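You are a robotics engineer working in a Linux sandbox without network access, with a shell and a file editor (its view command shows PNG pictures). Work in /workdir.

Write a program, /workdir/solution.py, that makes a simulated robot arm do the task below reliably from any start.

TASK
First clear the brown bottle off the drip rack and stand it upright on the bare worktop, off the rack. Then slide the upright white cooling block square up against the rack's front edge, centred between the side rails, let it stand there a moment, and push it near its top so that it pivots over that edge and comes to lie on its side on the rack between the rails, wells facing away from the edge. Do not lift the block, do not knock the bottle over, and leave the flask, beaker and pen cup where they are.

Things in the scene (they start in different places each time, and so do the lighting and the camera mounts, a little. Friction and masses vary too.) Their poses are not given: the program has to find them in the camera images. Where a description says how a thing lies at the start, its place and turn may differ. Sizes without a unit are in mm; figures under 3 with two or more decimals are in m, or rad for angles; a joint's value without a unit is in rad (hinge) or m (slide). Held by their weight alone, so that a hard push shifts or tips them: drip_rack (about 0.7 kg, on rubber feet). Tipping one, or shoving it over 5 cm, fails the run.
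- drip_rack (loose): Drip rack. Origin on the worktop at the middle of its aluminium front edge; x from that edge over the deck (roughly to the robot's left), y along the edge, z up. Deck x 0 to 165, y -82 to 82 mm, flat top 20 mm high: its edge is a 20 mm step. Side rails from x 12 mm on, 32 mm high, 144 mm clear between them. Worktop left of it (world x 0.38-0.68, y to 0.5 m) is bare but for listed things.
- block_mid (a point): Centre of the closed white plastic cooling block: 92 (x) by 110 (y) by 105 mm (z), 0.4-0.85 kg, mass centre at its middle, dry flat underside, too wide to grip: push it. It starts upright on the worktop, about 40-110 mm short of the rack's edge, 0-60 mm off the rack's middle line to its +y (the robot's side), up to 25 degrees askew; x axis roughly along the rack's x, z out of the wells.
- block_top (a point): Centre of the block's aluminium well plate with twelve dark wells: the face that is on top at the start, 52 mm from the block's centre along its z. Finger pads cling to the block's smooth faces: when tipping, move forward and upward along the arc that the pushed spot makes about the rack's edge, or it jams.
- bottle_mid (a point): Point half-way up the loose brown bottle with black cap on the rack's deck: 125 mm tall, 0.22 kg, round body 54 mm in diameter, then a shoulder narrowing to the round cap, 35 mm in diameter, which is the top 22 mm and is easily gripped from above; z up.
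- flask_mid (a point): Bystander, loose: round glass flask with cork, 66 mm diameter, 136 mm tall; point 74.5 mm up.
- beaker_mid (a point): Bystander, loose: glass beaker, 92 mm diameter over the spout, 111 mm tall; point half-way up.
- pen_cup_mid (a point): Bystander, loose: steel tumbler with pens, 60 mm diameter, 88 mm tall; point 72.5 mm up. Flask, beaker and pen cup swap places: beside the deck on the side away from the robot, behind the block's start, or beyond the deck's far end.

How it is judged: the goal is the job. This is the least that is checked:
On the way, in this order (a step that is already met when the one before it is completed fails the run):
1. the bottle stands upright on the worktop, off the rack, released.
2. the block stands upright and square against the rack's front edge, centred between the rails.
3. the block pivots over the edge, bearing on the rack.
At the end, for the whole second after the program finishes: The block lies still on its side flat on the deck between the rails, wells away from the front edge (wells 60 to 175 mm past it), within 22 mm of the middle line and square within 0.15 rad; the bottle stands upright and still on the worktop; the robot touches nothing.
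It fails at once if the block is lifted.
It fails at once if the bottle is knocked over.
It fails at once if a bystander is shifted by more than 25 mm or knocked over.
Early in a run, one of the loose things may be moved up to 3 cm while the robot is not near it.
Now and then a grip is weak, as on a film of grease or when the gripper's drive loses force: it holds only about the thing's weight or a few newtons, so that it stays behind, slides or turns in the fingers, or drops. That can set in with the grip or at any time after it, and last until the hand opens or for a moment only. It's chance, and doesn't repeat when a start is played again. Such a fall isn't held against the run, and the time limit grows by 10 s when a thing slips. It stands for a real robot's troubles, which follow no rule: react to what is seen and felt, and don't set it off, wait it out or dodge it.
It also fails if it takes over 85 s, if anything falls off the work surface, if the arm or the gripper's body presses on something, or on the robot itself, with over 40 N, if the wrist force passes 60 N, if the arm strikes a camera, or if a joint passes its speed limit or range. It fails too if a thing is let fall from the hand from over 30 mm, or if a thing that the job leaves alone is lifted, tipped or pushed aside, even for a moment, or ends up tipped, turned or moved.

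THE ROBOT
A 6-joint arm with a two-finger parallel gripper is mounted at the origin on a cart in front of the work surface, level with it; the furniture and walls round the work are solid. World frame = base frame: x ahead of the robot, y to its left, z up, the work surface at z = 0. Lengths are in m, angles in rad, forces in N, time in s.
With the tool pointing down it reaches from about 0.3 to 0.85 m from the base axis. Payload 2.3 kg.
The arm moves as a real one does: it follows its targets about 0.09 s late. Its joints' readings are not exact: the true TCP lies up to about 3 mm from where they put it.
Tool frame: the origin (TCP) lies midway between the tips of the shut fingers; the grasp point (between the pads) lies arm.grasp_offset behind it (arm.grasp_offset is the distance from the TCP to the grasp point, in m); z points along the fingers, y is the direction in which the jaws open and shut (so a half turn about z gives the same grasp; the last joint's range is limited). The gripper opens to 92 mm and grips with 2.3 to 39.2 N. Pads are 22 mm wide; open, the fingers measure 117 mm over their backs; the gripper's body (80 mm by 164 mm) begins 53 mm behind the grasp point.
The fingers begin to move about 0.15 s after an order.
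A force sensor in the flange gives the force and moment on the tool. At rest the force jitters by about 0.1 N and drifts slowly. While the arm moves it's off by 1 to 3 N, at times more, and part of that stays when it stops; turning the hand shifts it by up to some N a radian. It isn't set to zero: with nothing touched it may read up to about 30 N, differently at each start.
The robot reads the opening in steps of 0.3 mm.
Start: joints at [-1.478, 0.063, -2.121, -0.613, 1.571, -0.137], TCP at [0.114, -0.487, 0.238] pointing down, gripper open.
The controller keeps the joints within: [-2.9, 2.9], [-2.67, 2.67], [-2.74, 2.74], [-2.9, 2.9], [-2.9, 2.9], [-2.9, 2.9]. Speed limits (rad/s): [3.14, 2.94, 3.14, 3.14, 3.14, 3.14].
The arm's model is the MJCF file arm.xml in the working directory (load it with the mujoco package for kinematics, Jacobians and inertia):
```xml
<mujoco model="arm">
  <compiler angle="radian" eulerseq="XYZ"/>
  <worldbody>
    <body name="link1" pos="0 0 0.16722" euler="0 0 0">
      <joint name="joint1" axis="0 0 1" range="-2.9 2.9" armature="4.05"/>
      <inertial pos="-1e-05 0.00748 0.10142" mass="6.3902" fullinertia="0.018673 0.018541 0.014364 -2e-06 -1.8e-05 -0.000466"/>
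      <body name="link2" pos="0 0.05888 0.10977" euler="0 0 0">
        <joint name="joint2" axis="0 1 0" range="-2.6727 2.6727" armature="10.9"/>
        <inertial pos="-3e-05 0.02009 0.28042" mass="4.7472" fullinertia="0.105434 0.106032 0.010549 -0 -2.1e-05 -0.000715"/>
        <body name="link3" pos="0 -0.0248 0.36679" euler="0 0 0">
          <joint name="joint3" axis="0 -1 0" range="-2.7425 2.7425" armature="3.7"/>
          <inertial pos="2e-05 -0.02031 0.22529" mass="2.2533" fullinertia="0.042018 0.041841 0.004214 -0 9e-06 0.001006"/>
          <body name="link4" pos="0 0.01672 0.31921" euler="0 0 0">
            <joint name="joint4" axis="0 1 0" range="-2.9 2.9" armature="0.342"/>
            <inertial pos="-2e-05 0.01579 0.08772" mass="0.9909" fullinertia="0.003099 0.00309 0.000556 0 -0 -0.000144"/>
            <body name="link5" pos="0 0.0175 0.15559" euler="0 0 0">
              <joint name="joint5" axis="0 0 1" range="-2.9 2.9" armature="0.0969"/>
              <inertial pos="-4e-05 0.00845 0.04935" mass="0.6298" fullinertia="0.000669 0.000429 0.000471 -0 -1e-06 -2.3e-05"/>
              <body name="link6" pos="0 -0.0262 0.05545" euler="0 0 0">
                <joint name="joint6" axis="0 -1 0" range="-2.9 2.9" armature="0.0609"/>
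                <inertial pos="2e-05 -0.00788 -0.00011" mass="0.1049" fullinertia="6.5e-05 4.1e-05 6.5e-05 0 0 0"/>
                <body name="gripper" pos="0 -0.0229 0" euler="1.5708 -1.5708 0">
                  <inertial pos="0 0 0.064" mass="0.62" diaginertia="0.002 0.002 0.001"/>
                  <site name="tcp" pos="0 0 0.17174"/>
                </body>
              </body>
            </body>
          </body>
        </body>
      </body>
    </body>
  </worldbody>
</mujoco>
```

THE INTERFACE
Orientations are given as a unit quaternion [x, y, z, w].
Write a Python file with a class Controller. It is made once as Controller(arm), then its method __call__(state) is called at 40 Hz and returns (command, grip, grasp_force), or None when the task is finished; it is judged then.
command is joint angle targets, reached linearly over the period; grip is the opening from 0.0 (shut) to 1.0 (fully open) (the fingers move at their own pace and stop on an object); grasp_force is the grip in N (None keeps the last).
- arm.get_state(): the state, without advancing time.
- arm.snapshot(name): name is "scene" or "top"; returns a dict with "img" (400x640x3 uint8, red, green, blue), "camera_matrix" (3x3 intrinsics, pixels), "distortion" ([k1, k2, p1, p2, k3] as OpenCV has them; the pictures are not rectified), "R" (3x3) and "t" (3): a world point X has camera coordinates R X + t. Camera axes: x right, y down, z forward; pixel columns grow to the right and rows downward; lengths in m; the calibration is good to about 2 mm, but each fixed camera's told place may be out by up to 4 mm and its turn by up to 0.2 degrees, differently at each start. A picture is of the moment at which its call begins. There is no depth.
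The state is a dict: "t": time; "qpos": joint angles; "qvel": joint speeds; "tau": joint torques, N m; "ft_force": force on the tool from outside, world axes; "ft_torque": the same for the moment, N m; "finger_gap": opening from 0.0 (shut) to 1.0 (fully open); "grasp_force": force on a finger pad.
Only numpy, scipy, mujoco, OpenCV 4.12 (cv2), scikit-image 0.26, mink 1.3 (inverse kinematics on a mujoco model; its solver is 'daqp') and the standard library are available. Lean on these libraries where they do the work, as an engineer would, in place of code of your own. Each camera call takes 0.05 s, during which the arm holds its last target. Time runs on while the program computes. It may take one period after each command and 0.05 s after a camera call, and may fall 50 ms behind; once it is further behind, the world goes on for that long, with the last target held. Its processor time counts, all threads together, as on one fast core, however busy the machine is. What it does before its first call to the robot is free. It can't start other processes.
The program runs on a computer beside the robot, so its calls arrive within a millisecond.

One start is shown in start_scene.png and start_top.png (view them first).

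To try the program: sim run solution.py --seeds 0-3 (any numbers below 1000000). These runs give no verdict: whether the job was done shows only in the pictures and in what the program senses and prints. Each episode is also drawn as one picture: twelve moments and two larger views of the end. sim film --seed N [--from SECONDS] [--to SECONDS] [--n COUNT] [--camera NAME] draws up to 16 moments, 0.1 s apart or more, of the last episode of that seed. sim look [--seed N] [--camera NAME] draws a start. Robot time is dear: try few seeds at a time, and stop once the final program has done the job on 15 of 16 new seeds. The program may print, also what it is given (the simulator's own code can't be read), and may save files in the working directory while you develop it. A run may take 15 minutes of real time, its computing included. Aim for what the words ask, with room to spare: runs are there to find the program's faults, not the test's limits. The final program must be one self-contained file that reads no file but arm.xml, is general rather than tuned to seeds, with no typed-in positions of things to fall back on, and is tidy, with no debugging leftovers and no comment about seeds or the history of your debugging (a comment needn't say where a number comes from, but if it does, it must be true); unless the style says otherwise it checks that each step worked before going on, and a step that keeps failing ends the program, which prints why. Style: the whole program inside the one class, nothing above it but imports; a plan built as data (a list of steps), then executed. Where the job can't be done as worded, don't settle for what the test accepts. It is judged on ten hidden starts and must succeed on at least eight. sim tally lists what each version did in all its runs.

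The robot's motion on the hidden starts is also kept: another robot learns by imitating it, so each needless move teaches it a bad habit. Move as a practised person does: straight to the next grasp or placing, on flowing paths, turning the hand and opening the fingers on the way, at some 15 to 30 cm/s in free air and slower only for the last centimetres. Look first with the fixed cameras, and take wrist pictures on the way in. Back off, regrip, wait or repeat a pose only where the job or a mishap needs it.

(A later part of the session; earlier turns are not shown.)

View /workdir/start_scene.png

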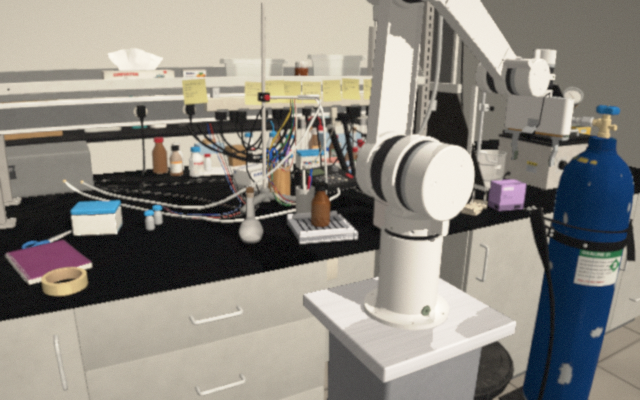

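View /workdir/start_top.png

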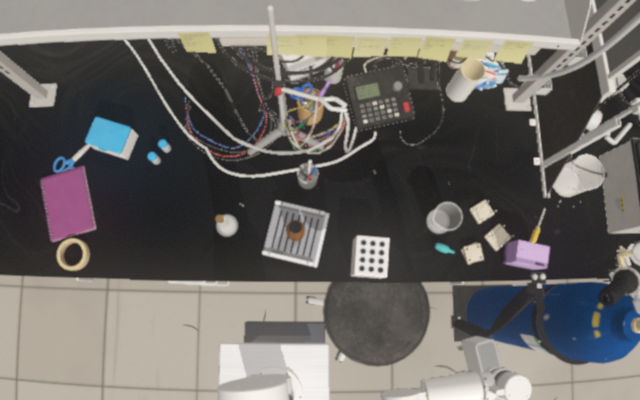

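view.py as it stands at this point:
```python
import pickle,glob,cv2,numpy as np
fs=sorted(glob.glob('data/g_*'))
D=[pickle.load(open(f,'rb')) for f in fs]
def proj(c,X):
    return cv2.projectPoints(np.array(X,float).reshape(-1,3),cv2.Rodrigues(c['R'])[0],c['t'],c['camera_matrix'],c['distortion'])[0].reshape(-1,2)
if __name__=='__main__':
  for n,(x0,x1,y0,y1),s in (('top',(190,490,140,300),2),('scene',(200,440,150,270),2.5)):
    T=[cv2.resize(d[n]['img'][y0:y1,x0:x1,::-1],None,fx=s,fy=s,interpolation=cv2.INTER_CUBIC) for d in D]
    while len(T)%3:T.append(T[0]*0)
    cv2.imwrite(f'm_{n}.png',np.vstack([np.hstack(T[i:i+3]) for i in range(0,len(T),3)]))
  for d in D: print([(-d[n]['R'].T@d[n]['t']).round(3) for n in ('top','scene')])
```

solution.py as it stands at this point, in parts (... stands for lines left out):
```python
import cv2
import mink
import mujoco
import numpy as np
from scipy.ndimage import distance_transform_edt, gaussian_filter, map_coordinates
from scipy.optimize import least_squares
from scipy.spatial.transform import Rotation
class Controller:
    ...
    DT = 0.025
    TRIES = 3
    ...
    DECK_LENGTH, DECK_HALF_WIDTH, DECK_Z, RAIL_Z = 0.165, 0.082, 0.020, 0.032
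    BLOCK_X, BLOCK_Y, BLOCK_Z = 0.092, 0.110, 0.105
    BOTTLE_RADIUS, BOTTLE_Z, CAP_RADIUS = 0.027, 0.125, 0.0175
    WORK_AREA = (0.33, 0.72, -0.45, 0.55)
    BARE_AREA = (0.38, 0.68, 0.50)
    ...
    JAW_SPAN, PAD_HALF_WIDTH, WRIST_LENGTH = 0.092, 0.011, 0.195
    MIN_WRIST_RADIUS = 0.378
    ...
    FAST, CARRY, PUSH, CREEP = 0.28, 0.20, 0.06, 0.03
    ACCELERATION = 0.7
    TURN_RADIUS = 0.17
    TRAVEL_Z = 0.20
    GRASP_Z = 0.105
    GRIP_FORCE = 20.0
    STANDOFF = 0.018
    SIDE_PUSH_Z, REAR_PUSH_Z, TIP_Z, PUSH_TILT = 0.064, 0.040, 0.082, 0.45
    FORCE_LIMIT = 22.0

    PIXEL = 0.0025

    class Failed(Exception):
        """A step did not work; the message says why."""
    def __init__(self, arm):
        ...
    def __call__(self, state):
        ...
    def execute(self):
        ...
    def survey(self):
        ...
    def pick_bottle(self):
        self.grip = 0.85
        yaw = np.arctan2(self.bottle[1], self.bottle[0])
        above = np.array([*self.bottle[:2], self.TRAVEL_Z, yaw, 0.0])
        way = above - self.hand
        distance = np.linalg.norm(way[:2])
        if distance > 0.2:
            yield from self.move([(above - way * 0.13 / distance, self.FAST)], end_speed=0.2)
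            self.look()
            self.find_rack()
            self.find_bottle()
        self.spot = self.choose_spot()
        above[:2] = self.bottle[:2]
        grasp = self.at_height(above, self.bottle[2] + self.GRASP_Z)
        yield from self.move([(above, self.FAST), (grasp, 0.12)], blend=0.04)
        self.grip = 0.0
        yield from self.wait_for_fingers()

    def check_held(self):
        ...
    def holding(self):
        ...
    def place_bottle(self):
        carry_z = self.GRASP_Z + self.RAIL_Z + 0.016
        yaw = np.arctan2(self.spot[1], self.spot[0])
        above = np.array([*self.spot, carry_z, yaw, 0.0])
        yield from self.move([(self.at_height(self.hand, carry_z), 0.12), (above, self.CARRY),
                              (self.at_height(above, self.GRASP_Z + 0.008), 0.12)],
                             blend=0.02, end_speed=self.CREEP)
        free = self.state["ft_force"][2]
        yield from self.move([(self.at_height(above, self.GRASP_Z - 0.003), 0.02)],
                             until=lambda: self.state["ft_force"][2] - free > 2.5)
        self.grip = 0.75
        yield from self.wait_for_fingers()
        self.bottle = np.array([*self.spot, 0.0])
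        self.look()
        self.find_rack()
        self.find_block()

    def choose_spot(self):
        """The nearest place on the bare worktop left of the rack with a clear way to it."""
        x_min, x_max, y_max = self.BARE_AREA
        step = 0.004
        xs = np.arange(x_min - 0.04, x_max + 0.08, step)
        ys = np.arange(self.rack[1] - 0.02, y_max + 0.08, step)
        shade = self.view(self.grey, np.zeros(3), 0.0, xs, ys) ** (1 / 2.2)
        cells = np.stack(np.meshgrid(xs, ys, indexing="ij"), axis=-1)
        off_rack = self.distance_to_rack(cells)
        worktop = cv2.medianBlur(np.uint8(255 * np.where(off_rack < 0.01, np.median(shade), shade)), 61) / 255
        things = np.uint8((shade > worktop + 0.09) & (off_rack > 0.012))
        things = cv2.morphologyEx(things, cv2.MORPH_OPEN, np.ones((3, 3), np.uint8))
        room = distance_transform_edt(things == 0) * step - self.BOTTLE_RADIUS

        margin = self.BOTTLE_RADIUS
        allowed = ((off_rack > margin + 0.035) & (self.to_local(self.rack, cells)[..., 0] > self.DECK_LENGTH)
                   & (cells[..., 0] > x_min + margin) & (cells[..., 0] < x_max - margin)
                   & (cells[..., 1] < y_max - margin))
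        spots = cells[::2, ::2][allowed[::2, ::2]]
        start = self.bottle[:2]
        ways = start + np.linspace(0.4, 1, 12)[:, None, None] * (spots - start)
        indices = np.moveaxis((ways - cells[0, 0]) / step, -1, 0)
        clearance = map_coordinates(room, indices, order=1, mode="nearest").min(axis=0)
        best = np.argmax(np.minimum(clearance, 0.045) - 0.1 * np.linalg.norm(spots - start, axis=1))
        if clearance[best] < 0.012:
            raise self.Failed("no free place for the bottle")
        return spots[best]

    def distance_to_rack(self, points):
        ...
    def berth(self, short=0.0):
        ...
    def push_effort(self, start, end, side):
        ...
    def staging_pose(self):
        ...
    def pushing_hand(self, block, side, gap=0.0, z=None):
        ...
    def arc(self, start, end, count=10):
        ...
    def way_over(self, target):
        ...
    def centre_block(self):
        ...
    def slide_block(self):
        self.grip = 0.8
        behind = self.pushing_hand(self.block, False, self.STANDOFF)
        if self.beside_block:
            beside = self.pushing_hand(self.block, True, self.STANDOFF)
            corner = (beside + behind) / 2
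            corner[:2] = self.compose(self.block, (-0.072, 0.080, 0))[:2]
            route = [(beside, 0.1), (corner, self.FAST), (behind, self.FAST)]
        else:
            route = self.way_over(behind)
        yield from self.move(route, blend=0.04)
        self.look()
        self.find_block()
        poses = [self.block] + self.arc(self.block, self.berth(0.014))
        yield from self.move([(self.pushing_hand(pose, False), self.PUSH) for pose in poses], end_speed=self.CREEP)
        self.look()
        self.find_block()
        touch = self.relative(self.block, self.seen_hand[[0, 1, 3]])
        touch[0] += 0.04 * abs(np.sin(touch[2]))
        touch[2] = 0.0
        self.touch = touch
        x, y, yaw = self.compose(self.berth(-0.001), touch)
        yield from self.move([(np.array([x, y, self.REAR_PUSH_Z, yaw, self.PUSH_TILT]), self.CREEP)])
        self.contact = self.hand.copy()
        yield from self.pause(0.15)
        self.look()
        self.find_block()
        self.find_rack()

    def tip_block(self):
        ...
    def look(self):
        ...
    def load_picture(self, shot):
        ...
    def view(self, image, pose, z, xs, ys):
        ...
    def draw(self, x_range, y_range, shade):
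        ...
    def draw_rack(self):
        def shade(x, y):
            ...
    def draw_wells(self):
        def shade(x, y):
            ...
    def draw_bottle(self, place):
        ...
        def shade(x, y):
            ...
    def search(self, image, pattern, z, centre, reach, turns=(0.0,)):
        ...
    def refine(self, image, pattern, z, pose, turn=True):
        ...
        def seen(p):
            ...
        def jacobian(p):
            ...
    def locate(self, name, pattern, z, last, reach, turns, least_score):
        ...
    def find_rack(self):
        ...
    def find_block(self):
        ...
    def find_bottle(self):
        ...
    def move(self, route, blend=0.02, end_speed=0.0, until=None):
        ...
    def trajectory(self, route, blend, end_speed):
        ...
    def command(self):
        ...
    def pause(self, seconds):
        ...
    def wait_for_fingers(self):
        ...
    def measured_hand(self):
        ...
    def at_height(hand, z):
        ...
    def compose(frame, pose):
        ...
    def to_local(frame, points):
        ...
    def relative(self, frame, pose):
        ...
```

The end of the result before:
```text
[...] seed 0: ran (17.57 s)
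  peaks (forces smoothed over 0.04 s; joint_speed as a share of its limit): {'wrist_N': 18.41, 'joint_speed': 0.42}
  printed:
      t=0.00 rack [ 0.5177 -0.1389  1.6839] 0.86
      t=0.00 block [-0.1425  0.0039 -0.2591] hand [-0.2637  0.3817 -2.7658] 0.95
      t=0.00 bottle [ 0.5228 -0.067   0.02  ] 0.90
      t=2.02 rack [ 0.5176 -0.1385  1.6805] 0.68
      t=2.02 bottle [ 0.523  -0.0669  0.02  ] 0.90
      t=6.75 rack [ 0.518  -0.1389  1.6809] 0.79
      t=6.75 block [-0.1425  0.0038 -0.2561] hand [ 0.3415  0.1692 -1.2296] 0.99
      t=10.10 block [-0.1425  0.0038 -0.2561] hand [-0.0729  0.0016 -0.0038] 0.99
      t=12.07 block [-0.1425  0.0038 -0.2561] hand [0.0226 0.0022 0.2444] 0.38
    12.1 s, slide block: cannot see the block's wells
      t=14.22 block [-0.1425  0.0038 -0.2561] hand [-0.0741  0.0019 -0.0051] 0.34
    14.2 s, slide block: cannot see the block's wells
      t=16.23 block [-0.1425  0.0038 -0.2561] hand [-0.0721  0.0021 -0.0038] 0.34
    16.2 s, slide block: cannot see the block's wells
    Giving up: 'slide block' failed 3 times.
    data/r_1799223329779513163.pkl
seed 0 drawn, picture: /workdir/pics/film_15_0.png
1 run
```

```bash
cd /workdir; cat > shots.py <<'E'
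import pickle,sys,glob,cv2,numpy as np
fs=sys.argv[1:] or [sorted(glob.glob('data/r_*'))[-1]]
T=[]
for f in fs:
  L,S=pickle.load(open(f,'rb'))
  for t,s,*_ in S:
    im=cv2.resize(s['img'][160:310,210:430,::-1],None,fx=2,fy=2,interpolation=cv2.INTER_CUBIC);cv2.putText(im,'%.1f'%t,(5,20),0,.6,(0,255,255),2);T.append(im)
while len(T)%4:T.append(T[0]*0)
cv2.imwrite('m.png',np.vstack([np.hstack(T[i:i+4]) for i in range(0,len(T),4)]))
E
python shots.py; python -c "import matplotlib"
```

View /workdir/m.png

View /workdir/pics/film_15_0.png

```text
Traceback (most recent call last):
  File "<string>", line 1, in <module>
    import matplotlib
ModuleNotFoundError: No module named 'matplotlib'
```

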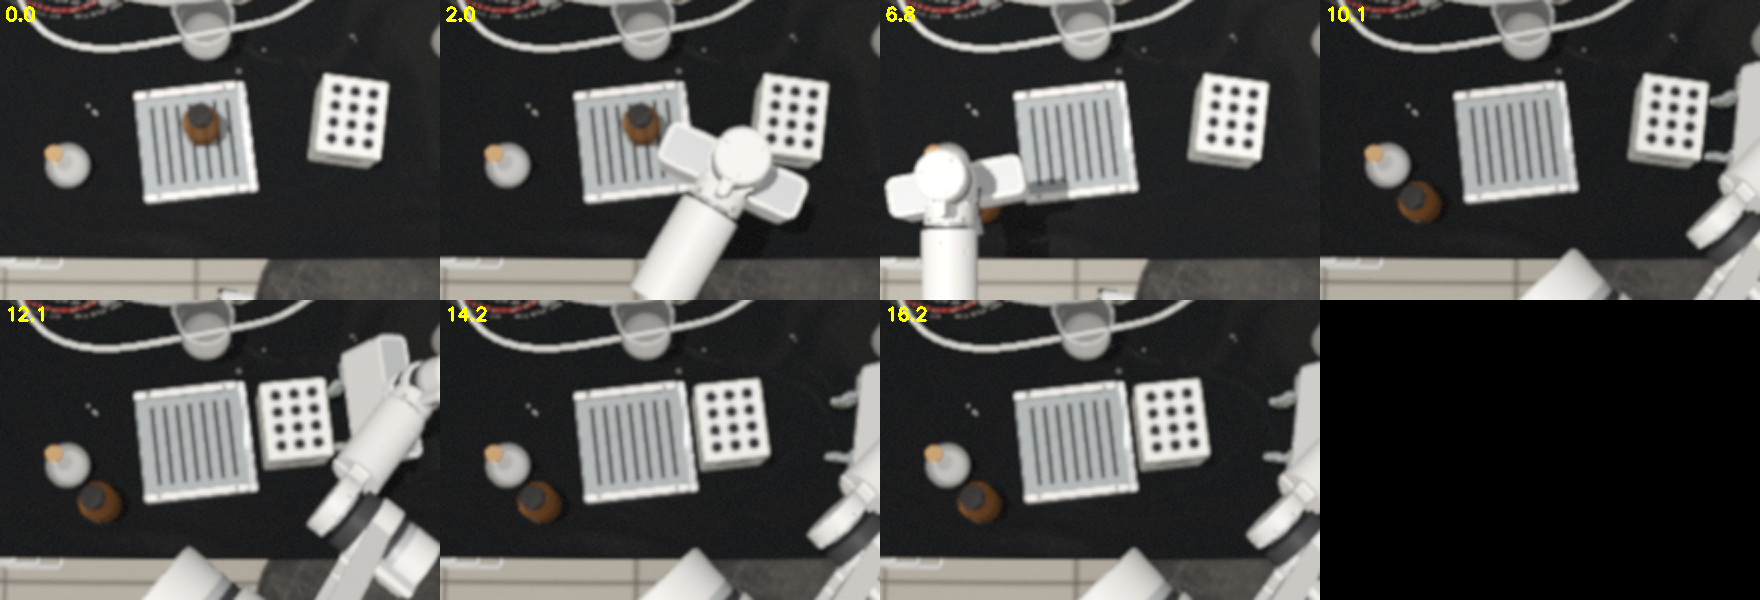

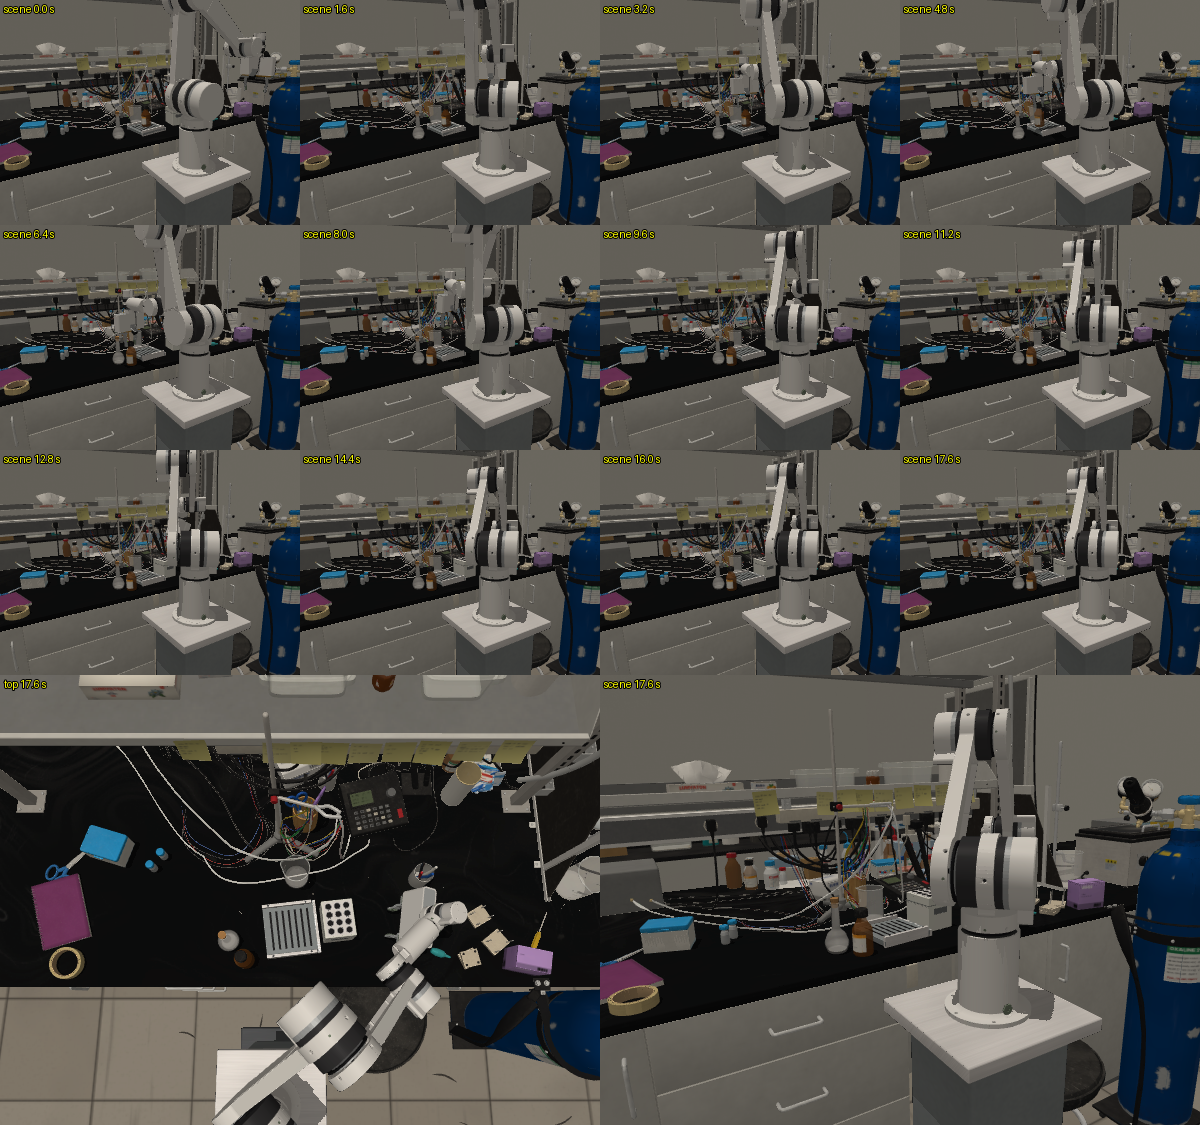

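```bash
cd /workdir; cat > lg.py <<'E'
import pickle,sys,glob,numpy as np
f=sys.argv[4] if len(sys.argv)>4 else sorted(glob.glob('data/r_*'))[-1]
L,S=pickle.load(open(f,'rb'));a,b,k=float(sys.argv[1]),float(sys.argv[2]),int(sys.argv[3])
L=L[(L[:,0]>=a)&(L[:,0]<=b)][::k]
for r in L: print('%.2f'%r[0],'cmd %.1f %.1f %.1f'%tuple(r[1:4]*1e3),'err %.1f %.1f %.1f'%tuple((r[6:9]-r[1:4])*1e3),'F %.1f %.1f %.1f'%tuple(r[11:14]-L[0,11:14]),'gap %.1f %.1f'%(r[17]*92,r[18]))
E
python lg.py 2.8 7.2 2; python lg.py 10 12.2 3
```

```text
2.80 cmd 523.0 -66.9 167.9 err -1.9 -1.6 16.9 F 0.0 0.0 0.0 gap 78.2 0.0
2.85 cmd 523.0 -66.9 162.0 err -0.1 -0.3 16.5 F -0.4 -0.7 1.3 gap 78.2 0.0
2.90 cmd 523.0 -66.9 156.1 err 0.4 0.4 15.3 F -0.1 -0.5 0.9 gap 78.2 0.0
2.95 cmd 523.0 -66.9 150.2 err 0.1 0.6 14.2 F -0.4 0.0 1.0 gap 78.2 0.0
3.00 cmd 523.0 -66.9 144.3 err -0.4 0.7 13.7 F -1.3 -1.3 0.7 gap 78.2 0.0
3.05 cmd 523.0 -66.9 138.3 err -0.5 0.8 13.8 F -0.5 -0.7 1.0 gap 78.2 0.0
3.10 cmd 523.0 -66.9 132.6 err -0.4 0.7 13.9 F -0.3 0.7 1.0 gap 78.2 0.0
3.15 cmd 523.0 -66.9 128.4 err -0.3 0.7 12.5 F -0.6 -0.1 0.2 gap 78.2 0.0
3.20 cmd 523.0 -66.9 125.9 err -0.3 0.7 9.2 F -1.2 -0.5 0.5 gap 78.2 0.0
3.25 cmd 523.0 -66.9 125.0 err -0.7 0.8 4.8 F -0.6 -0.4 0.8 gap 78.2 0.0
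3.30 cmd 523.0 -66.9 125.0 err -1.3 1.0 0.6 F -0.9 -0.3 -0.4 gap 78.2 0.0
3.35 cmd 523.0 -66.9 125.0 err -1.5 1.0 -1.4 F -1.1 -0.5 0.3 gap 78.2 0.0
3.40 cmd 523.0 -66.9 125.0 err -1.2 1.0 -1.5 F -1.3 -0.3 0.6 gap 78.2 0.0
3.45 cmd 523.0 -66.9 125.0 err -0.9 0.9 -0.8 F -1.3 -0.1 0.8 gap 77.3 0.0
3.50 cmd 523.0 -66.9 125.0 err -0.6 0.8 -0.0 F -1.0 0.4 0.4 gap 72.8 0.0
3.55 cmd 523.0 -66.9 125.0 err -0.4 0.7 0.5 F -1.0 0.0 0.3 gap 67.0 0.0
3.60 cmd 523.0 -66.9 125.0 err -0.2 0.7 0.8 F -1.4 0.2 0.1 gap 60.9 0.0
3.65 cmd 523.0 -66.9 125.0 err -0.0 0.5 0.9 F -1.2 0.1 0.1 gap 54.2 0.0
3.70 cmd 523.0 -66.9 125.0 err 0.1 0.4 1.0 F -1.1 0.1 0.1 gap 47.8 0.0
3.75 cmd 523.0 -66.9 125.0 err 0.2 0.2 1.1 F -1.0 0.1 -0.2 gap 41.4 0.0
3.80 cmd 523.0 -66.9 125.0 err 0.1 0.1 1.0 F -1.3 -1.0 0.6 gap 34.6 0.6
3.85 cmd 523.0 -66.9 125.0 err 0.3 0.0 1.0 F -1.6 -0.3 2.0 gap 34.0 20.0
3.90 cmd 523.0 -66.9 125.5 err 0.4 -0.1 0.5 F -1.7 -0.4 2.9 gap 34.0 20.0
3.95 cmd 523.0 -66.9 127.0 err 0.5 -0.1 -1.0 F -1.9 0.1 3.5 gap 34.0 20.0
4.00 cmd 523.0 -66.9 130.5 err 0.5 -0.1 -4.5 F -1.9 0.4 1.2 gap 34.0 20.0
4.05 cmd 523.0 -66.9 135.7 err -0.1 0.0 -9.7 F -0.5 -0.3 -2.0 gap 34.0 20.0
4.10 cmd 523.0 -66.9 141.4 err -1.4 0.3 -14.5 F -0.9 -0.4 -2.9 gap 34.0 20.0
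4.15 cmd 522.3 -66.0 145.6 err -1.5 -0.3 -15.3 F -1.0 -0.1 -3.2 gap 34.0 20.0
4.20 cmd 520.8 -64.0 148.9 err 0.3 -2.4 -12.5 F -0.4 -0.6 -1.6 gap 34.0 20.0
4.25 cmd 518.2 -60.6 151.4 err 3.7 -6.0 -8.0 F -0.3 -1.2 -1.1 gap 34.0 20.0
4.30 cmd 514.4 -55.5 152.8 err 7.7 -10.2 -3.5 F -0.3 -1.0 -1.7 gap 34.0 20.0
4.35 cmd 509.5 -48.9 153.0 err 11.5 -14.2 0.6 F -0.1 -1.9 -2.2 gap 34.0 20.0
4.40 cmd 503.8 -41.3 153.0 err 14.2 -17.2 2.7 F -0.6 -1.0 -0.8 gap 34.0 20.0
4.45 cmd 498.1 -33.6 153.0 err 14.4 -18.2 2.2 F 0.1 -0.5 -2.4 gap 34.0 20.0
4.50 cmd 492.4 -26.0 153.0 err 13.4 -18.1 0.8 F -0.7 -1.0 -2.4 gap 34.0 20.0
4.55 cmd 486.6 -18.3 153.0 err 12.2 -17.6 -0.4 F -0.2 0.2 -2.8 gap 34.0 20.0
4.60 cmd 480.9 -10.6 153.0 err 11.5 -17.3 -1.1 F -0.7 -0.5 -2.0 gap 34.0 20.0
4.65 cmd 475.1 -2.9 153.0 err 11.3 -17.1 -1.3 F -0.6 -1.3 -2.3 gap 34.0 20.0
4.70 cmd 469.4 4.7 153.0 err 11.4 -17.1 -1.1 F -1.7 -2.4 -1.3 gap 34.0 20.0
4.75 cmd 463.6 12.4 153.0 err 11.7 -17.1 -0.8 F -1.7 -2.8 -1.1 gap 34.0 20.0
4.80 cmd 457.9 20.1 153.0 err 11.8 -17.1 -0.7 F -1.7 -2.2 -2.3 gap 34.0 20.0
4.85 cmd 452.2 27.8 153.0 err 11.8 -17.2 -0.7 F -1.3 -3.0 -2.3 gap 34.0 20.0
4.90 cmd 446.4 35.5 153.0 err 11.8 -17.2 -0.7 F -1.0 -2.9 -1.4 gap 34.0 20.0
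4.95 cmd 440.7 43.1 153.0 err 11.7 -17.2 -0.7 F -1.0 -2.3 -1.8 gap 34.0 20.0
5.00 cmd 434.9 50.8 153.0 err 11.7 -17.2 -0.7 F -1.0 -3.1 -1.8 gap 34.0 20.0
5.05 cmd 429.2 58.5 153.0 err 11.7 -17.2 -0.7 F -1.8 -3.1 -2.2 gap 34.0 20.0
5.10 cmd 423.9 65.6 153.0 err 11.3 -16.7 -0.7 F -3.0 -2.7 -2.8 gap 34.0 20.0
5.15 cmd 419.6 71.3 152.4 err 9.8 -14.7 -0.1 F -4.0 -3.5 -2.8 gap 34.0 20.0
5.20 cmd 416.5 75.5 150.4 err 7.6 -11.8 1.9 F -2.1 -3.8 -2.8 gap 34.0 20.0
5.25 cmd 414.2 78.5 147.4 err 5.4 -8.6 4.9 F -2.7 -4.6 -1.3 gap 34.0 20.0
5.30 cmd 412.8 80.4 143.1 err 4.1 -5.7 8.8 F -1.6 -3.0 -2.0 gap 34.0 20.0
5.35 cmd 412.1 81.4 137.3 err 3.1 -3.3 13.0 F -2.2 -2.9 -0.3 gap 34.0 20.0
5.40 cmd 412.0 81.5 131.2 err 2.1 -1.1 15.7 F -2.8 -2.7 -2.0 gap 34.0 20.0
5.45 cmd 412.0 81.5 125.2 err 1.5 0.0 16.7 F -2.5 -3.1 -0.6 gap 34.0 20.0
5.50 cmd 412.0 81.5 119.5 err 0.9 0.4 15.8 F -2.9 -3.8 -1.4 gap 34.0 20.0
5.55 cmd 412.0 81.5 115.4 err 0.2 0.3 12.6 F -2.2 -2.8 -0.3 gap 34.0 20.0
5.60 cmd 412.0 81.5 113.0 err -0.5 0.3 7.9 F -2.4 -3.1 -1.3 gap 34.0 20.0
5.65 cmd 412.0 81.5 111.8 err -1.4 0.3 3.0 F -2.7 -3.4 -1.5 gap 34.0 20.0
5.70 cmd 412.0 81.5 110.7 err -2.3 0.2 -0.4 F -2.3 -3.6 -2.3 gap 34.0 20.0
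5.75 cmd 412.0 81.5 109.7 err -2.4 0.2 -1.3 F -2.2 -3.6 -2.0 gap 34.0 20.0
5.80 cmd 412.0 81.5 108.8 err -1.4 0.3 -0.0 F -2.2 -3.2 -1.9 gap 34.0 20.0
5.85 cmd 412.0 81.5 107.8 err -0.2 0.3 1.9 F -2.0 -3.4 -1.8 gap 34.0 20.0
5.90 cmd 412.0 81.5 106.8 err 0.8 0.4 3.6 F -2.1 -4.0 -1.2 gap 34.0 20.0
5.95 cmd 412.0 81.5 105.8 err 1.2 0.4 4.3 F -1.7 -3.7 -1.5 gap 34.0 20.0
6.00 cmd 412.0 81.5 104.8 err 1.1 0.4 4.3 F -1.6 -3.0 -1.3 gap 34.0 20.0
6.05 cmd 412.0 81.5 103.9 err 0.8 0.3 3.7 F -2.3 -3.3 -1.5 gap 34.0 20.0
6.10 cmd 412.0 81.5 103.2 err 0.4 0.3 2.8 F -2.1 -2.7 -1.6 gap 34.0 20.0
6.15 cmd 412.0 81.5 103.2 err 0.9 0.3 2.1 F -4.3 -4.3 15.3 gap 34.0 20.0
6.20 cmd 412.0 81.5 103.2 err 1.9 0.3 2.1 F -4.6 -3.9 18.9 gap 34.0 20.0
6.25 cmd 412.0 81.5 103.2 err 2.1 0.3 2.1 F -5.3 -4.1 19.3 gap 34.0 20.0
6.30 cmd 412.0 81.5 103.2 err 1.7 0.3 1.7 F -3.3 -3.8 -0.5 gap 34.9 0.0
6.35 cmd 412.0 81.5 103.2 err 1.1 0.3 1.1 F -2.2 -3.2 0.4 gap 39.1 0.0
6.40 cmd 412.0 81.5 103.2 err 0.9 0.2 0.9 F -2.0 -3.4 0.5 gap 44.9 0.0
6.45 cmd 412.0 81.5 103.2 err 0.7 0.2 0.8 F -2.1 -3.2 0.6 gap 51.3 0.0
6.50 cmd 412.0 81.5 103.2 err 0.6 0.2 0.6 F -2.2 -3.2 0.6 gap 57.7 0.0
6.55 cmd 412.0 81.5 103.2 err 0.5 0.2 0.5 F -2.2 -3.5 0.6 gap 64.1 0.0
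6.60 cmd 412.0 81.5 103.2 err 0.4 0.1 0.4 F -2.1 -3.4 0.7 gap 67.3 0.0
6.65 cmd 412.0 81.5 103.2 err 0.3 0.1 0.3 F -2.1 -3.3 0.5 gap 68.3 0.0
6.70 cmd 412.0 81.5 103.2 err 0.3 0.0 0.3 F -1.9 -3.1 0.7 gap 68.9 0.0
6.75 cmd 412.0 81.5 103.7 err 0.2 0.0 -0.3 F -1.9 -3.0 0.8 gap 68.9 0.0
6.85 cmd 412.0 81.5 105.2 err 0.1 0.0 -1.9 F -1.8 -3.1 0.9 gap 68.9 0.0
6.90 cmd 412.0 81.5 108.6 err -0.4 0.0 -5.6 F -2.3 -3.3 1.5 gap 68.9 0.0
6.95 cmd 412.0 81.5 113.8 err -1.6 -0.1 -10.9 F -2.3 -3.3 0.7 gap 68.9 0.0
7.00 cmd 412.0 81.5 120.7 err -3.0 -0.1 -16.6 F -2.3 -3.1 -0.3 gap 71.5 0.0
7.05 cmd 412.0 81.5 129.4 err -3.8 -0.2 -21.6 F -2.3 -3.9 0.1 gap 72.8 0.0
7.10 cmd 412.0 81.5 139.7 err -4.1 -0.2 -25.9 F -2.1 -2.9 0.3 gap 73.4 0.0
7.15 cmd 412.0 81.5 151.8 err -3.9 -0.2 -29.6 F -1.8 -2.9 0.8 gap 73.4 0.0
7.20 cmd 412.0 81.4 163.2 err -3.7 -0.1 -30.8 F -2.6 -3.1 -0.1 gap 73.4 0.0
10.00 cmd 519.1 -354.1 42.0 err -1.2 0.9 9.2 F 0.0 0.0 0.0 gap 73.7 0.0
10.07 cmd 519.1 -354.1 40.0 err -1.5 1.2 2.4 F 0.1 -0.1 0.3 gap 73.7 0.0
10.20 cmd 519.4 -352.1 40.0 err -1.2 -1.4 -1.2 F -0.0 -0.8 0.6 gap 73.7 0.0
10.28 cmd 520.1 -347.8 40.0 err -1.1 -6.3 0.2 F -0.2 -1.9 1.0 gap 73.7 0.0
10.35 cmd 520.7 -343.3 40.0 err -0.8 -8.8 1.5 F -0.0 -2.1 0.8 gap 73.7 0.0
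10.43 cmd 521.4 -338.9 40.0 err -1.0 -8.0 1.5 F 0.5 -1.1 1.2 gap 73.7 0.0
10.50 cmd 522.2 -334.6 40.0 err -1.5 -6.7 0.8 F 0.1 -1.3 1.5 gap 73.7 0.0
10.57 cmd 523.0 -330.9 40.0 err -1.7 -5.9 0.4 F -1.1 -6.6 1.9 gap 73.7 2.4
10.65 cmd 523.8 -327.1 40.0 err -1.6 -6.1 0.5 F 0.2 -5.3 0.4 gap 73.7 1.8
10.72 cmd 524.6 -323.2 40.0 err -1.1 -6.5 0.5 F 0.2 -5.0 -0.4 gap 73.7 1.6
10.80 cmd 525.4 -319.3 40.0 err -0.7 -6.6 0.5 F -0.1 -5.7 -0.0 gap 73.7 1.8
10.88 cmd 526.1 -315.4 40.0 err -0.5 -6.4 0.5 F 0.4 -5.6 0.2 gap 73.7 1.9
10.95 cmd 526.7 -311.5 40.0 err -0.5 -6.3 0.5 F 1.6 -5.8 0.1 gap 73.7 1.9
11.03 cmd 527.3 -307.6 40.0 err -0.5 -6.1 0.4 F 1.2 -6.2 1.0 gap 73.7 2.0
11.10 cmd 527.9 -303.6 40.0 err -0.5 -6.1 0.4 F 1.1 -6.8 0.5 gap 73.7 2.1
11.18 cmd 528.4 -299.7 40.0 err -0.4 -6.1 0.4 F 0.4 -6.1 0.8 gap 73.7 2.2
11.25 cmd 528.8 -295.8 40.0 err -0.4 -6.1 0.4 F 1.3 -6.2 1.6 gap 73.7 2.3
11.32 cmd 529.2 -291.8 40.0 err -0.4 -6.1 0.4 F 0.7 -7.0 1.5 gap 73.7 2.4
11.40 cmd 529.6 -287.9 40.0 err -0.3 -6.1 0.3 F 1.8 -7.2 1.8 gap 73.7 2.4
11.47 cmd 529.9 -283.9 40.0 err -0.2 -6.1 0.3 F 2.0 -7.1 0.9 gap 73.7 2.5
11.55 cmd 530.2 -280.0 40.0 err -0.2 -6.1 0.3 F 2.0 -6.9 2.1 gap 73.7 2.5
11.62 cmd 530.4 -276.0 40.0 err -0.1 -6.1 0.3 F 1.7 -7.4 2.8 gap 73.7 2.5
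11.70 cmd 530.6 -272.0 40.0 err 0.0 -6.0 0.3 F 2.3 -7.6 2.3 gap 73.7 2.5
11.78 cmd 530.7 -268.1 40.0 err 0.1 -6.0 0.3 F 2.6 -7.5 2.5 gap 73.7 2.5
11.85 cmd 530.8 -264.1 40.0 err 0.1 -6.0 0.3 F 2.4 -7.8 2.5 gap 73.7 2.5
11.93 cmd 530.8 -260.2 40.0 err 0.2 -6.0 0.3 F 3.4 -7.7 2.5 gap 73.7 2.5
12.00 cmd 530.8 -256.2 40.0 err 0.3 -6.0 0.3 F 3.2 -7.8 1.6 gap 73.7 2.5
12.07 cmd 530.8 -254.1 41.1 err 0.3 -4.1 -0.7 F 3.5 -6.9 2.0 gap 73.7 2.5
12.20 cmd 530.8 -254.1 46.5 err 0.1 0.6 -6.1 F 4.1 -6.3 0.7 gap 73.7 2.0
```

```bash
cd /workdir; python - <<'E'
s=open('solution.py').read()
s=s.replace("0.064, 0.040, 0.082, 0.45","0.064, 0.058, 0.084, 0.2")
s=s.replace("""end_speed=self.CREEP)
        self.look()
        self.find_block()""","""end_speed=self.CREEP)
        self.block = poses[-1]
        self.look()
        self.find_block()""")
s=s.replace("(off_rack > 0.012))","(off_rack > 0.012) & (self.to_local(self.rack, cells)[..., 0] > 0.14))")
s=s.replace("way * 0.13 /","way * 0.16 /").replace("self.grip = 0.85","self.grip = 0.75")
s=s.replace("""        self.grip = 0.75
        yield from self.wait_for_fingers()""","""        self.hand[2] = self.measured_hand()[2]
        self.grip = 0.7
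        yield from self.wait_for_fingers()""")
open('solution.py','w').write(s)
E
cat solution.py dbg_tail.py > dbg.py; sim run dbg.py --seeds 0-0; python shots.py;python lg.py 11.5 18.5 3
```

View /workdir/m.png

```text
seed 0: ran (18.5 s)
  peaks (forces smoothed over 0.04 s; joint_speed as a share of its limit): {'wrist_N': 15.21, 'joint_speed': 0.41}
  printed:
      t=0.00 rack [ 0.5177 -0.1389  1.6839] 0.86
      t=0.00 block [-0.1425  0.0039 -0.2591] hand [-0.2637  0.3817 -2.7658] 0.95
      t=0.00 bottle [ 0.5228 -0.067   0.02  ] 0.90
      t=1.93 rack [ 0.5175 -0.1387  1.6803] 0.75
      t=1.93 bottle [ 0.523 -0.067  0.02 ] 0.90
      t=6.65 rack [ 0.5181 -0.1389  1.6811] 0.80
      t=6.65 block [-0.1425  0.0039 -0.2564] hand [ 0.3413  0.1694 -1.2298] 0.99
      t=9.88 block [-0.1425  0.0039 -0.2564] hand [-0.0744  0.0013 -0.0022] 0.99
      t=11.85 block [-0.0633 -0.0015 -0.0142] hand [-0.0577  0.0008  0.0023] 0.95
      t=12.60 block [-0.046  -0.0001  0.0003] hand [-0.0577  0.0007  0.001 ] 0.96
      t=12.60 rack [ 0.5178 -0.1384  1.6859] 0.79
    Done.
    data/r_1799223415325797207.pkl
seed 0 drawn, picture: /workdir/pics/film_16_0.png
1 run
11.50 cmd 530.7 -271.6 58.0 err 0.1 -6.1 0.4 F 0.0 0.0 0.0 gap 73.7 2.5
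11.57 cmd 530.8 -267.6 58.0 err 0.2 -6.1 0.5 F 0.5 0.0 1.2 gap 73.7 2.5
11.65 cmd 530.9 -263.7 58.0 err 0.3 -6.0 0.4 F 0.8 -0.0 1.8 gap 73.7 2.5
11.72 cmd 530.9 -259.7 58.0 err 0.3 -6.0 0.4 F 1.0 -0.5 1.7 gap 73.7 2.5
11.80 cmd 530.9 -255.8 58.0 err 0.4 -5.9 0.4 F 1.1 0.1 1.2 gap 73.7 2.5
11.93 cmd 530.7 -253.6 58.0 err 0.6 -2.1 0.4 F 1.5 -0.1 2.0 gap 73.7 2.5
12.00 cmd 530.3 -251.4 58.0 err 0.8 -2.7 0.4 F 1.2 -0.5 0.7 gap 73.7 2.5
12.07 cmd 530.0 -249.3 58.0 err 1.0 -3.5 0.4 F 1.3 -0.7 1.6 gap 73.7 2.8
12.15 cmd 529.6 -247.2 58.0 err 0.9 -3.9 0.4 F 1.9 -1.0 2.0 gap 73.7 2.9
12.22 cmd 529.3 -245.1 58.0 err 0.8 -3.9 0.4 F 1.1 -0.6 2.2 gap 73.7 2.8
12.30 cmd 528.9 -242.9 58.0 err 0.7 -3.9 0.4 F 0.7 -0.5 1.7 gap 73.7 2.8
12.38 cmd 528.7 -241.7 58.0 err 0.6 -3.1 0.4 F 0.7 -0.6 2.0 gap 73.7 2.8
12.45 cmd 528.6 -240.9 58.0 err 0.3 -1.9 0.4 F 0.7 -0.7 2.4 gap 73.7 2.9
12.53 cmd 528.6 -240.9 58.0 err 0.3 -1.1 0.6 F 2.5 -3.0 1.1 gap 73.7 4.2
12.60 cmd 528.6 -241.4 58.0 err 0.3 -0.6 0.8 F 2.7 -3.4 1.0 gap 73.7 4.2
12.72 cmd 528.9 -244.3 58.0 err -0.0 2.3 0.8 F 2.4 -3.1 0.9 gap 73.7 4.2
12.80 cmd 529.3 -247.7 59.1 err -0.4 5.5 -0.5 F 2.5 1.4 -1.2 gap 73.7 2.1
12.88 cmd 529.5 -248.9 64.0 err -0.9 5.5 -6.0 F -0.3 5.1 -0.4 gap 73.7 0.0
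12.95 cmd 529.5 -248.9 69.9 err -1.0 3.4 -10.7 F -0.1 4.4 -0.7 gap 73.7 0.0
13.03 cmd 529.5 -248.9 75.8 err -0.8 2.0 -11.6 F 0.1 4.1 -1.0 gap 73.7 0.0
13.10 cmd 529.4 -248.6 81.5 err -0.2 0.9 -9.7 F 0.1 5.8 -1.2 gap 73.7 0.0
13.18 cmd 529.3 -246.9 83.9 err 0.5 -1.2 -4.5 F -0.1 5.3 0.0 gap 73.7 0.0
13.25 cmd 529.0 -244.7 84.0 err 1.3 -3.8 1.4 F -0.5 5.1 -0.5 gap 73.7 0.0
13.32 cmd 528.9 -243.6 84.0 err 1.8 -4.3 3.6 F -0.1 4.3 0.1 gap 73.7 0.0
13.40 cmd 528.6 -240.9 84.5 err 0.8 -4.5 1.4 F -0.2 5.0 -0.2 gap 73.7 0.0
13.47 cmd 528.3 -238.3 87.5 err -0.1 -4.5 -3.5 F -0.4 4.8 0.1 gap 73.7 0.1
13.55 cmd 527.9 -235.5 91.0 err 0.1 -5.8 -5.9 F 0.3 -1.4 0.6 gap 73.7 3.3
13.62 cmd 527.6 -232.6 94.3 err 0.3 -6.1 -6.1 F 0.2 -0.5 -1.3 gap 73.7 2.5
13.70 cmd 527.2 -229.5 97.6 err 0.3 -6.0 -5.6 F 0.2 0.5 -1.0 gap 73.7 2.0
13.78 cmd 526.9 -226.3 100.7 err 0.4 -5.8 -5.0 F -0.3 0.7 0.0 gap 73.7 1.9
13.85 cmd 526.5 -223.0 103.7 err 0.4 -5.6 -4.5 F -0.8 1.2 0.1 gap 73.7 1.8
13.93 cmd 526.1 -219.5 106.6 err 0.5 -5.5 -4.2 F -0.9 0.4 -0.1 gap 73.7 1.8
14.00 cmd 525.7 -216.0 109.3 err 0.6 -5.4 -4.0 F -0.3 1.9 0.4 gap 73.7 1.6
14.07 cmd 525.3 -212.3 111.9 err 0.6 -5.3 -3.8 F -0.1 2.1 0.2 gap 73.7 1.4
14.15 cmd 524.8 -208.6 114.3 err 0.7 -5.3 -3.7 F -0.3 3.1 -0.7 gap 73.7 1.1
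14.22 cmd 524.4 -204.7 116.6 err 0.6 -5.2 -3.5 F 0.1 3.3 -1.0 gap 73.7 0.8
14.30 cmd 523.9 -200.8 118.7 err 0.6 -5.3 -3.3 F 0.2 3.1 -0.8 gap 73.7 0.8
14.38 cmd 523.5 -196.8 120.6 err 0.7 -5.5 -3.0 F 0.2 2.4 -0.4 gap 73.7 0.7
14.45 cmd 523.0 -192.7 122.5 err 0.7 -5.7 -2.7 F -0.0 3.1 -0.9 gap 73.7 0.7
14.53 cmd 522.5 -188.6 124.1 err 0.8 -5.8 -2.4 F 0.2 3.4 -0.1 gap 73.7 0.6
14.60 cmd 522.0 -184.3 125.6 err 0.8 -5.9 -2.2 F 0.3 3.5 -0.5 gap 73.7 0.6
14.68 cmd 521.5 -180.1 126.9 err 0.8 -6.0 -1.9 F 0.3 3.7 -0.7 gap 73.7 0.5
14.75 cmd 521.0 -175.8 128.0 err 0.7 -6.0 -1.8 F 0.1 3.2 -0.3 gap 73.7 0.5
14.82 cmd 520.5 -171.4 129.0 err 0.5 -6.0 -1.7 F -0.2 3.8 -0.1 gap 73.7 0.5
14.90 cmd 520.0 -167.0 129.7 err 0.3 -6.0 -1.6 F -0.3 3.4 -0.6 gap 73.7 0.4
14.97 cmd 519.5 -162.6 130.3 err 0.4 -6.1 -1.3 F -0.4 4.2 -0.3 gap 73.7 0.4
15.05 cmd 519.0 -158.2 130.8 err 0.5 -6.2 -0.9 F -0.3 3.3 0.5 gap 73.7 0.4
15.12 cmd 518.5 -153.7 131.0 err 0.6 -6.3 -0.6 F -0.6 4.2 0.0 gap 73.7 0.3
15.20 cmd 518.0 -149.2 131.1 err 0.7 -6.4 -0.3 F 0.2 3.6 0.1 gap 73.7 0.3
15.28 cmd 517.5 -144.8 131.0 err 0.7 -6.4 0.0 F 0.3 3.8 -0.3 gap 73.7 0.4
15.35 cmd 516.9 -140.3 130.7 err 0.7 -6.4 0.3 F 0.3 3.6 -0.6 gap 73.7 0.3
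15.43 cmd 516.4 -135.9 130.3 err 0.7 -6.3 0.6 F 0.8 4.2 0.3 gap 73.7 0.3
15.50 cmd 515.9 -131.5 129.6 err 0.7 -6.3 0.8 F 0.2 4.0 0.4 gap 73.7 0.2
15.57 cmd 515.4 -127.1 128.8 err 0.7 -6.2 1.1 F 0.2 3.8 0.4 gap 73.7 0.2
15.65 cmd 514.9 -122.7 127.8 err 0.7 -6.2 1.3 F 0.9 3.9 -0.4 gap 73.7 0.1
15.72 cmd 514.4 -118.4 126.7 err 0.7 -6.1 1.6 F 0.8 4.8 0.2 gap 73.7 0.1
15.80 cmd 513.9 -114.2 125.4 err 0.6 -6.1 1.8 F -0.0 5.1 -0.4 gap 73.7 0.0
15.88 cmd 513.6 -111.5 124.9 err 0.5 -4.5 1.1 F 0.1 5.0 -0.2 gap 73.7 0.0
15.95 cmd 513.5 -110.3 129.0 err 0.0 -2.0 -4.0 F 0.2 5.4 -0.2 gap 73.7 0.0
16.02 cmd 513.4 -109.8 137.1 err -0.7 -0.4 -11.9 F 0.6 4.3 -0.4 gap 73.7 0.0
16.10 cmd 513.4 -109.7 147.9 err -2.2 0.8 -18.6 F 0.3 5.0 -1.3 gap 73.7 0.0
16.18 cmd 513.4 -110.1 159.1 err -2.2 1.3 -20.0 F -0.3 5.0 -0.8 gap 73.7 0.0
16.25 cmd 513.8 -113.3 168.4 err -1.4 4.0 -16.3 F 0.2 4.1 -0.5 gap 73.7 0.0
16.32 cmd 514.5 -119.6 175.3 err -0.9 9.1 -10.5 F 0.3 5.4 -0.0 gap 73.7 0.0
16.40 cmd 515.7 -129.9 179.9 err -0.8 15.1 -5.5 F -1.1 5.0 0.2 gap 73.7 0.0
16.48 cmd 517.4 -144.4 184.3 err -1.5 21.6 -3.9 F -0.1 6.2 -0.1 gap 73.7 0.0
16.55 cmd 519.5 -162.4 189.7 err -2.7 27.6 -5.6 F -0.7 6.2 -0.6 gap 73.7 0.0
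16.62 cmd 521.4 -179.2 194.8 err -3.3 28.4 -6.7 F -0.2 6.1 -1.3 gap 73.7 0.0
16.70 cmd 522.9 -192.3 198.7 err -2.4 23.3 -5.4 F -0.9 6.0 -0.5 gap 73.7 0.0
16.77 cmd 524.0 -201.6 201.6 err -0.8 16.4 -2.8 F -0.6 4.9 0.2 gap 73.7 0.0
16.85 cmd 524.7 -207.1 203.2 err 0.2 10.1 -0.9 F 0.2 4.6 0.4 gap 73.7 0.0
16.93 cmd 524.9 -209.0 203.8 err 0.5 4.6 0.4 F 0.5 4.5 -0.6 gap 73.7 0.0
17.00 cmd 524.9 -209.0 203.8 err 0.5 1.2 0.7 F 0.0 4.7 -0.1 gap 73.7 0.0
17.07 cmd 524.9 -209.0 203.8 err 0.1 0.7 0.2 F 0.0 5.6 -0.0 gap 73.7 0.0
17.15 cmd 524.9 -209.0 203.8 err -0.0 0.7 0.1 F -0.3 5.3 0.1 gap 73.7 0.0
```

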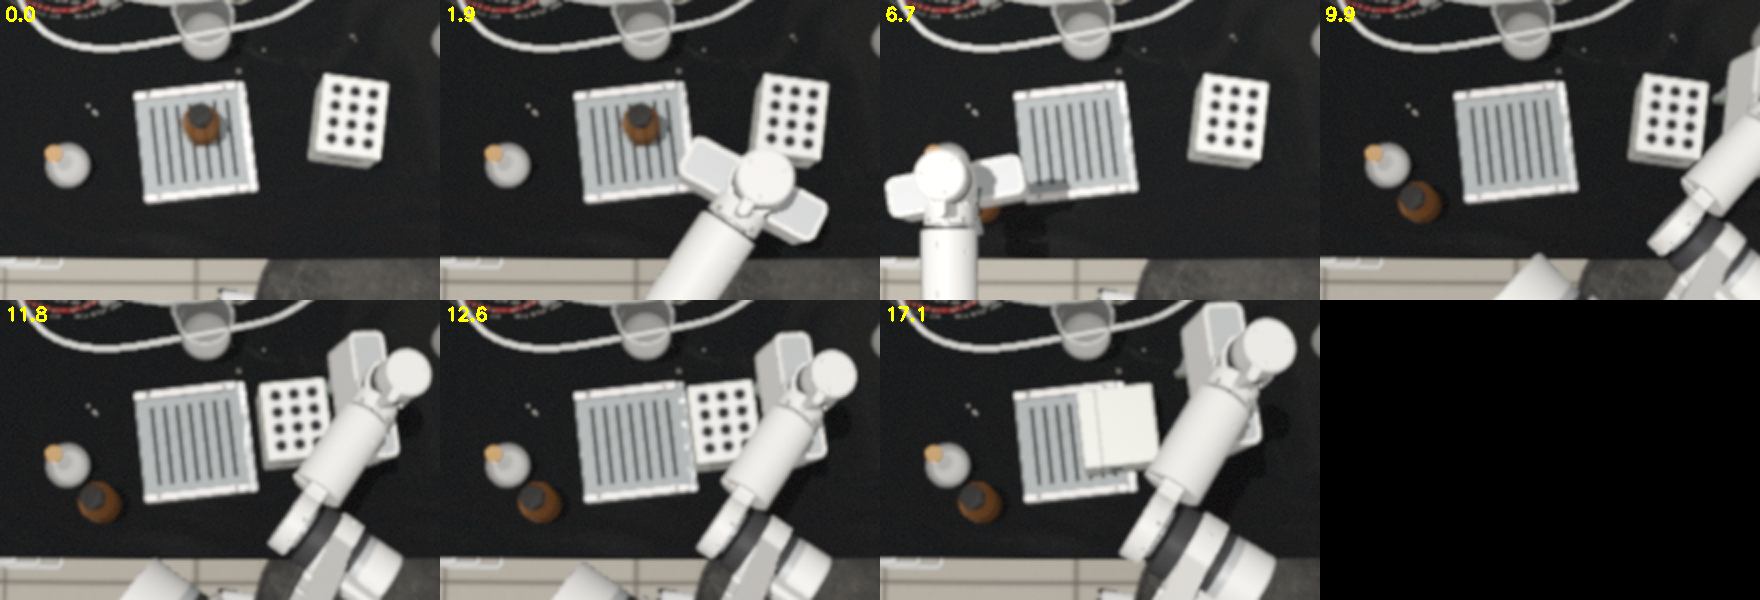

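```bash
cd /workdir; cat > t4.py <<'E'
from view import *
from solution import Controller
import solution
class A:
    def __init__(s,d): s.d=d
    def get_state(s): return s.d['state']
L,S=pickle.load(open(sorted(glob.glob('data/r_*'))[-1],'rb'))
c=Controller(A(D[0]));c.load_picture(S[1][1]);c.rack,c.block,c.bottle=S[1][3:]
o=solution.distance_transform_edt
def f(m): f.m=m;return o(m)
solution.distance_transform_edt=f
print(c.choose_spot())
a=cv2.resize(np.uint8(f.m[::-1,::-1])*255,None,fx=4,fy=4,interpolation=0)
c.load_picture(S[-1][1]);g=np.arange(-.1,.2,.0005);v=np.uint8(255*c.view(c.grey,c.rack,.112,g,g-.05)**(1/2.2))
v[200,::4]=0;v[::4,300]=0
im=np.zeros((600,600+a.shape[1]),'u1');im[:,:600]=v[:600,:600];im[:a.shape[0],600:]=a
cv2.imwrite('m.png',im)
E
python t4.py; sim film --seed 0 --from 13.2 --to 16.4 --n 12 --camera scene
```

View /workdir/m.png

```text
[0.412      0.08105259]
picture: /workdir/pics/part_0_0.png
```

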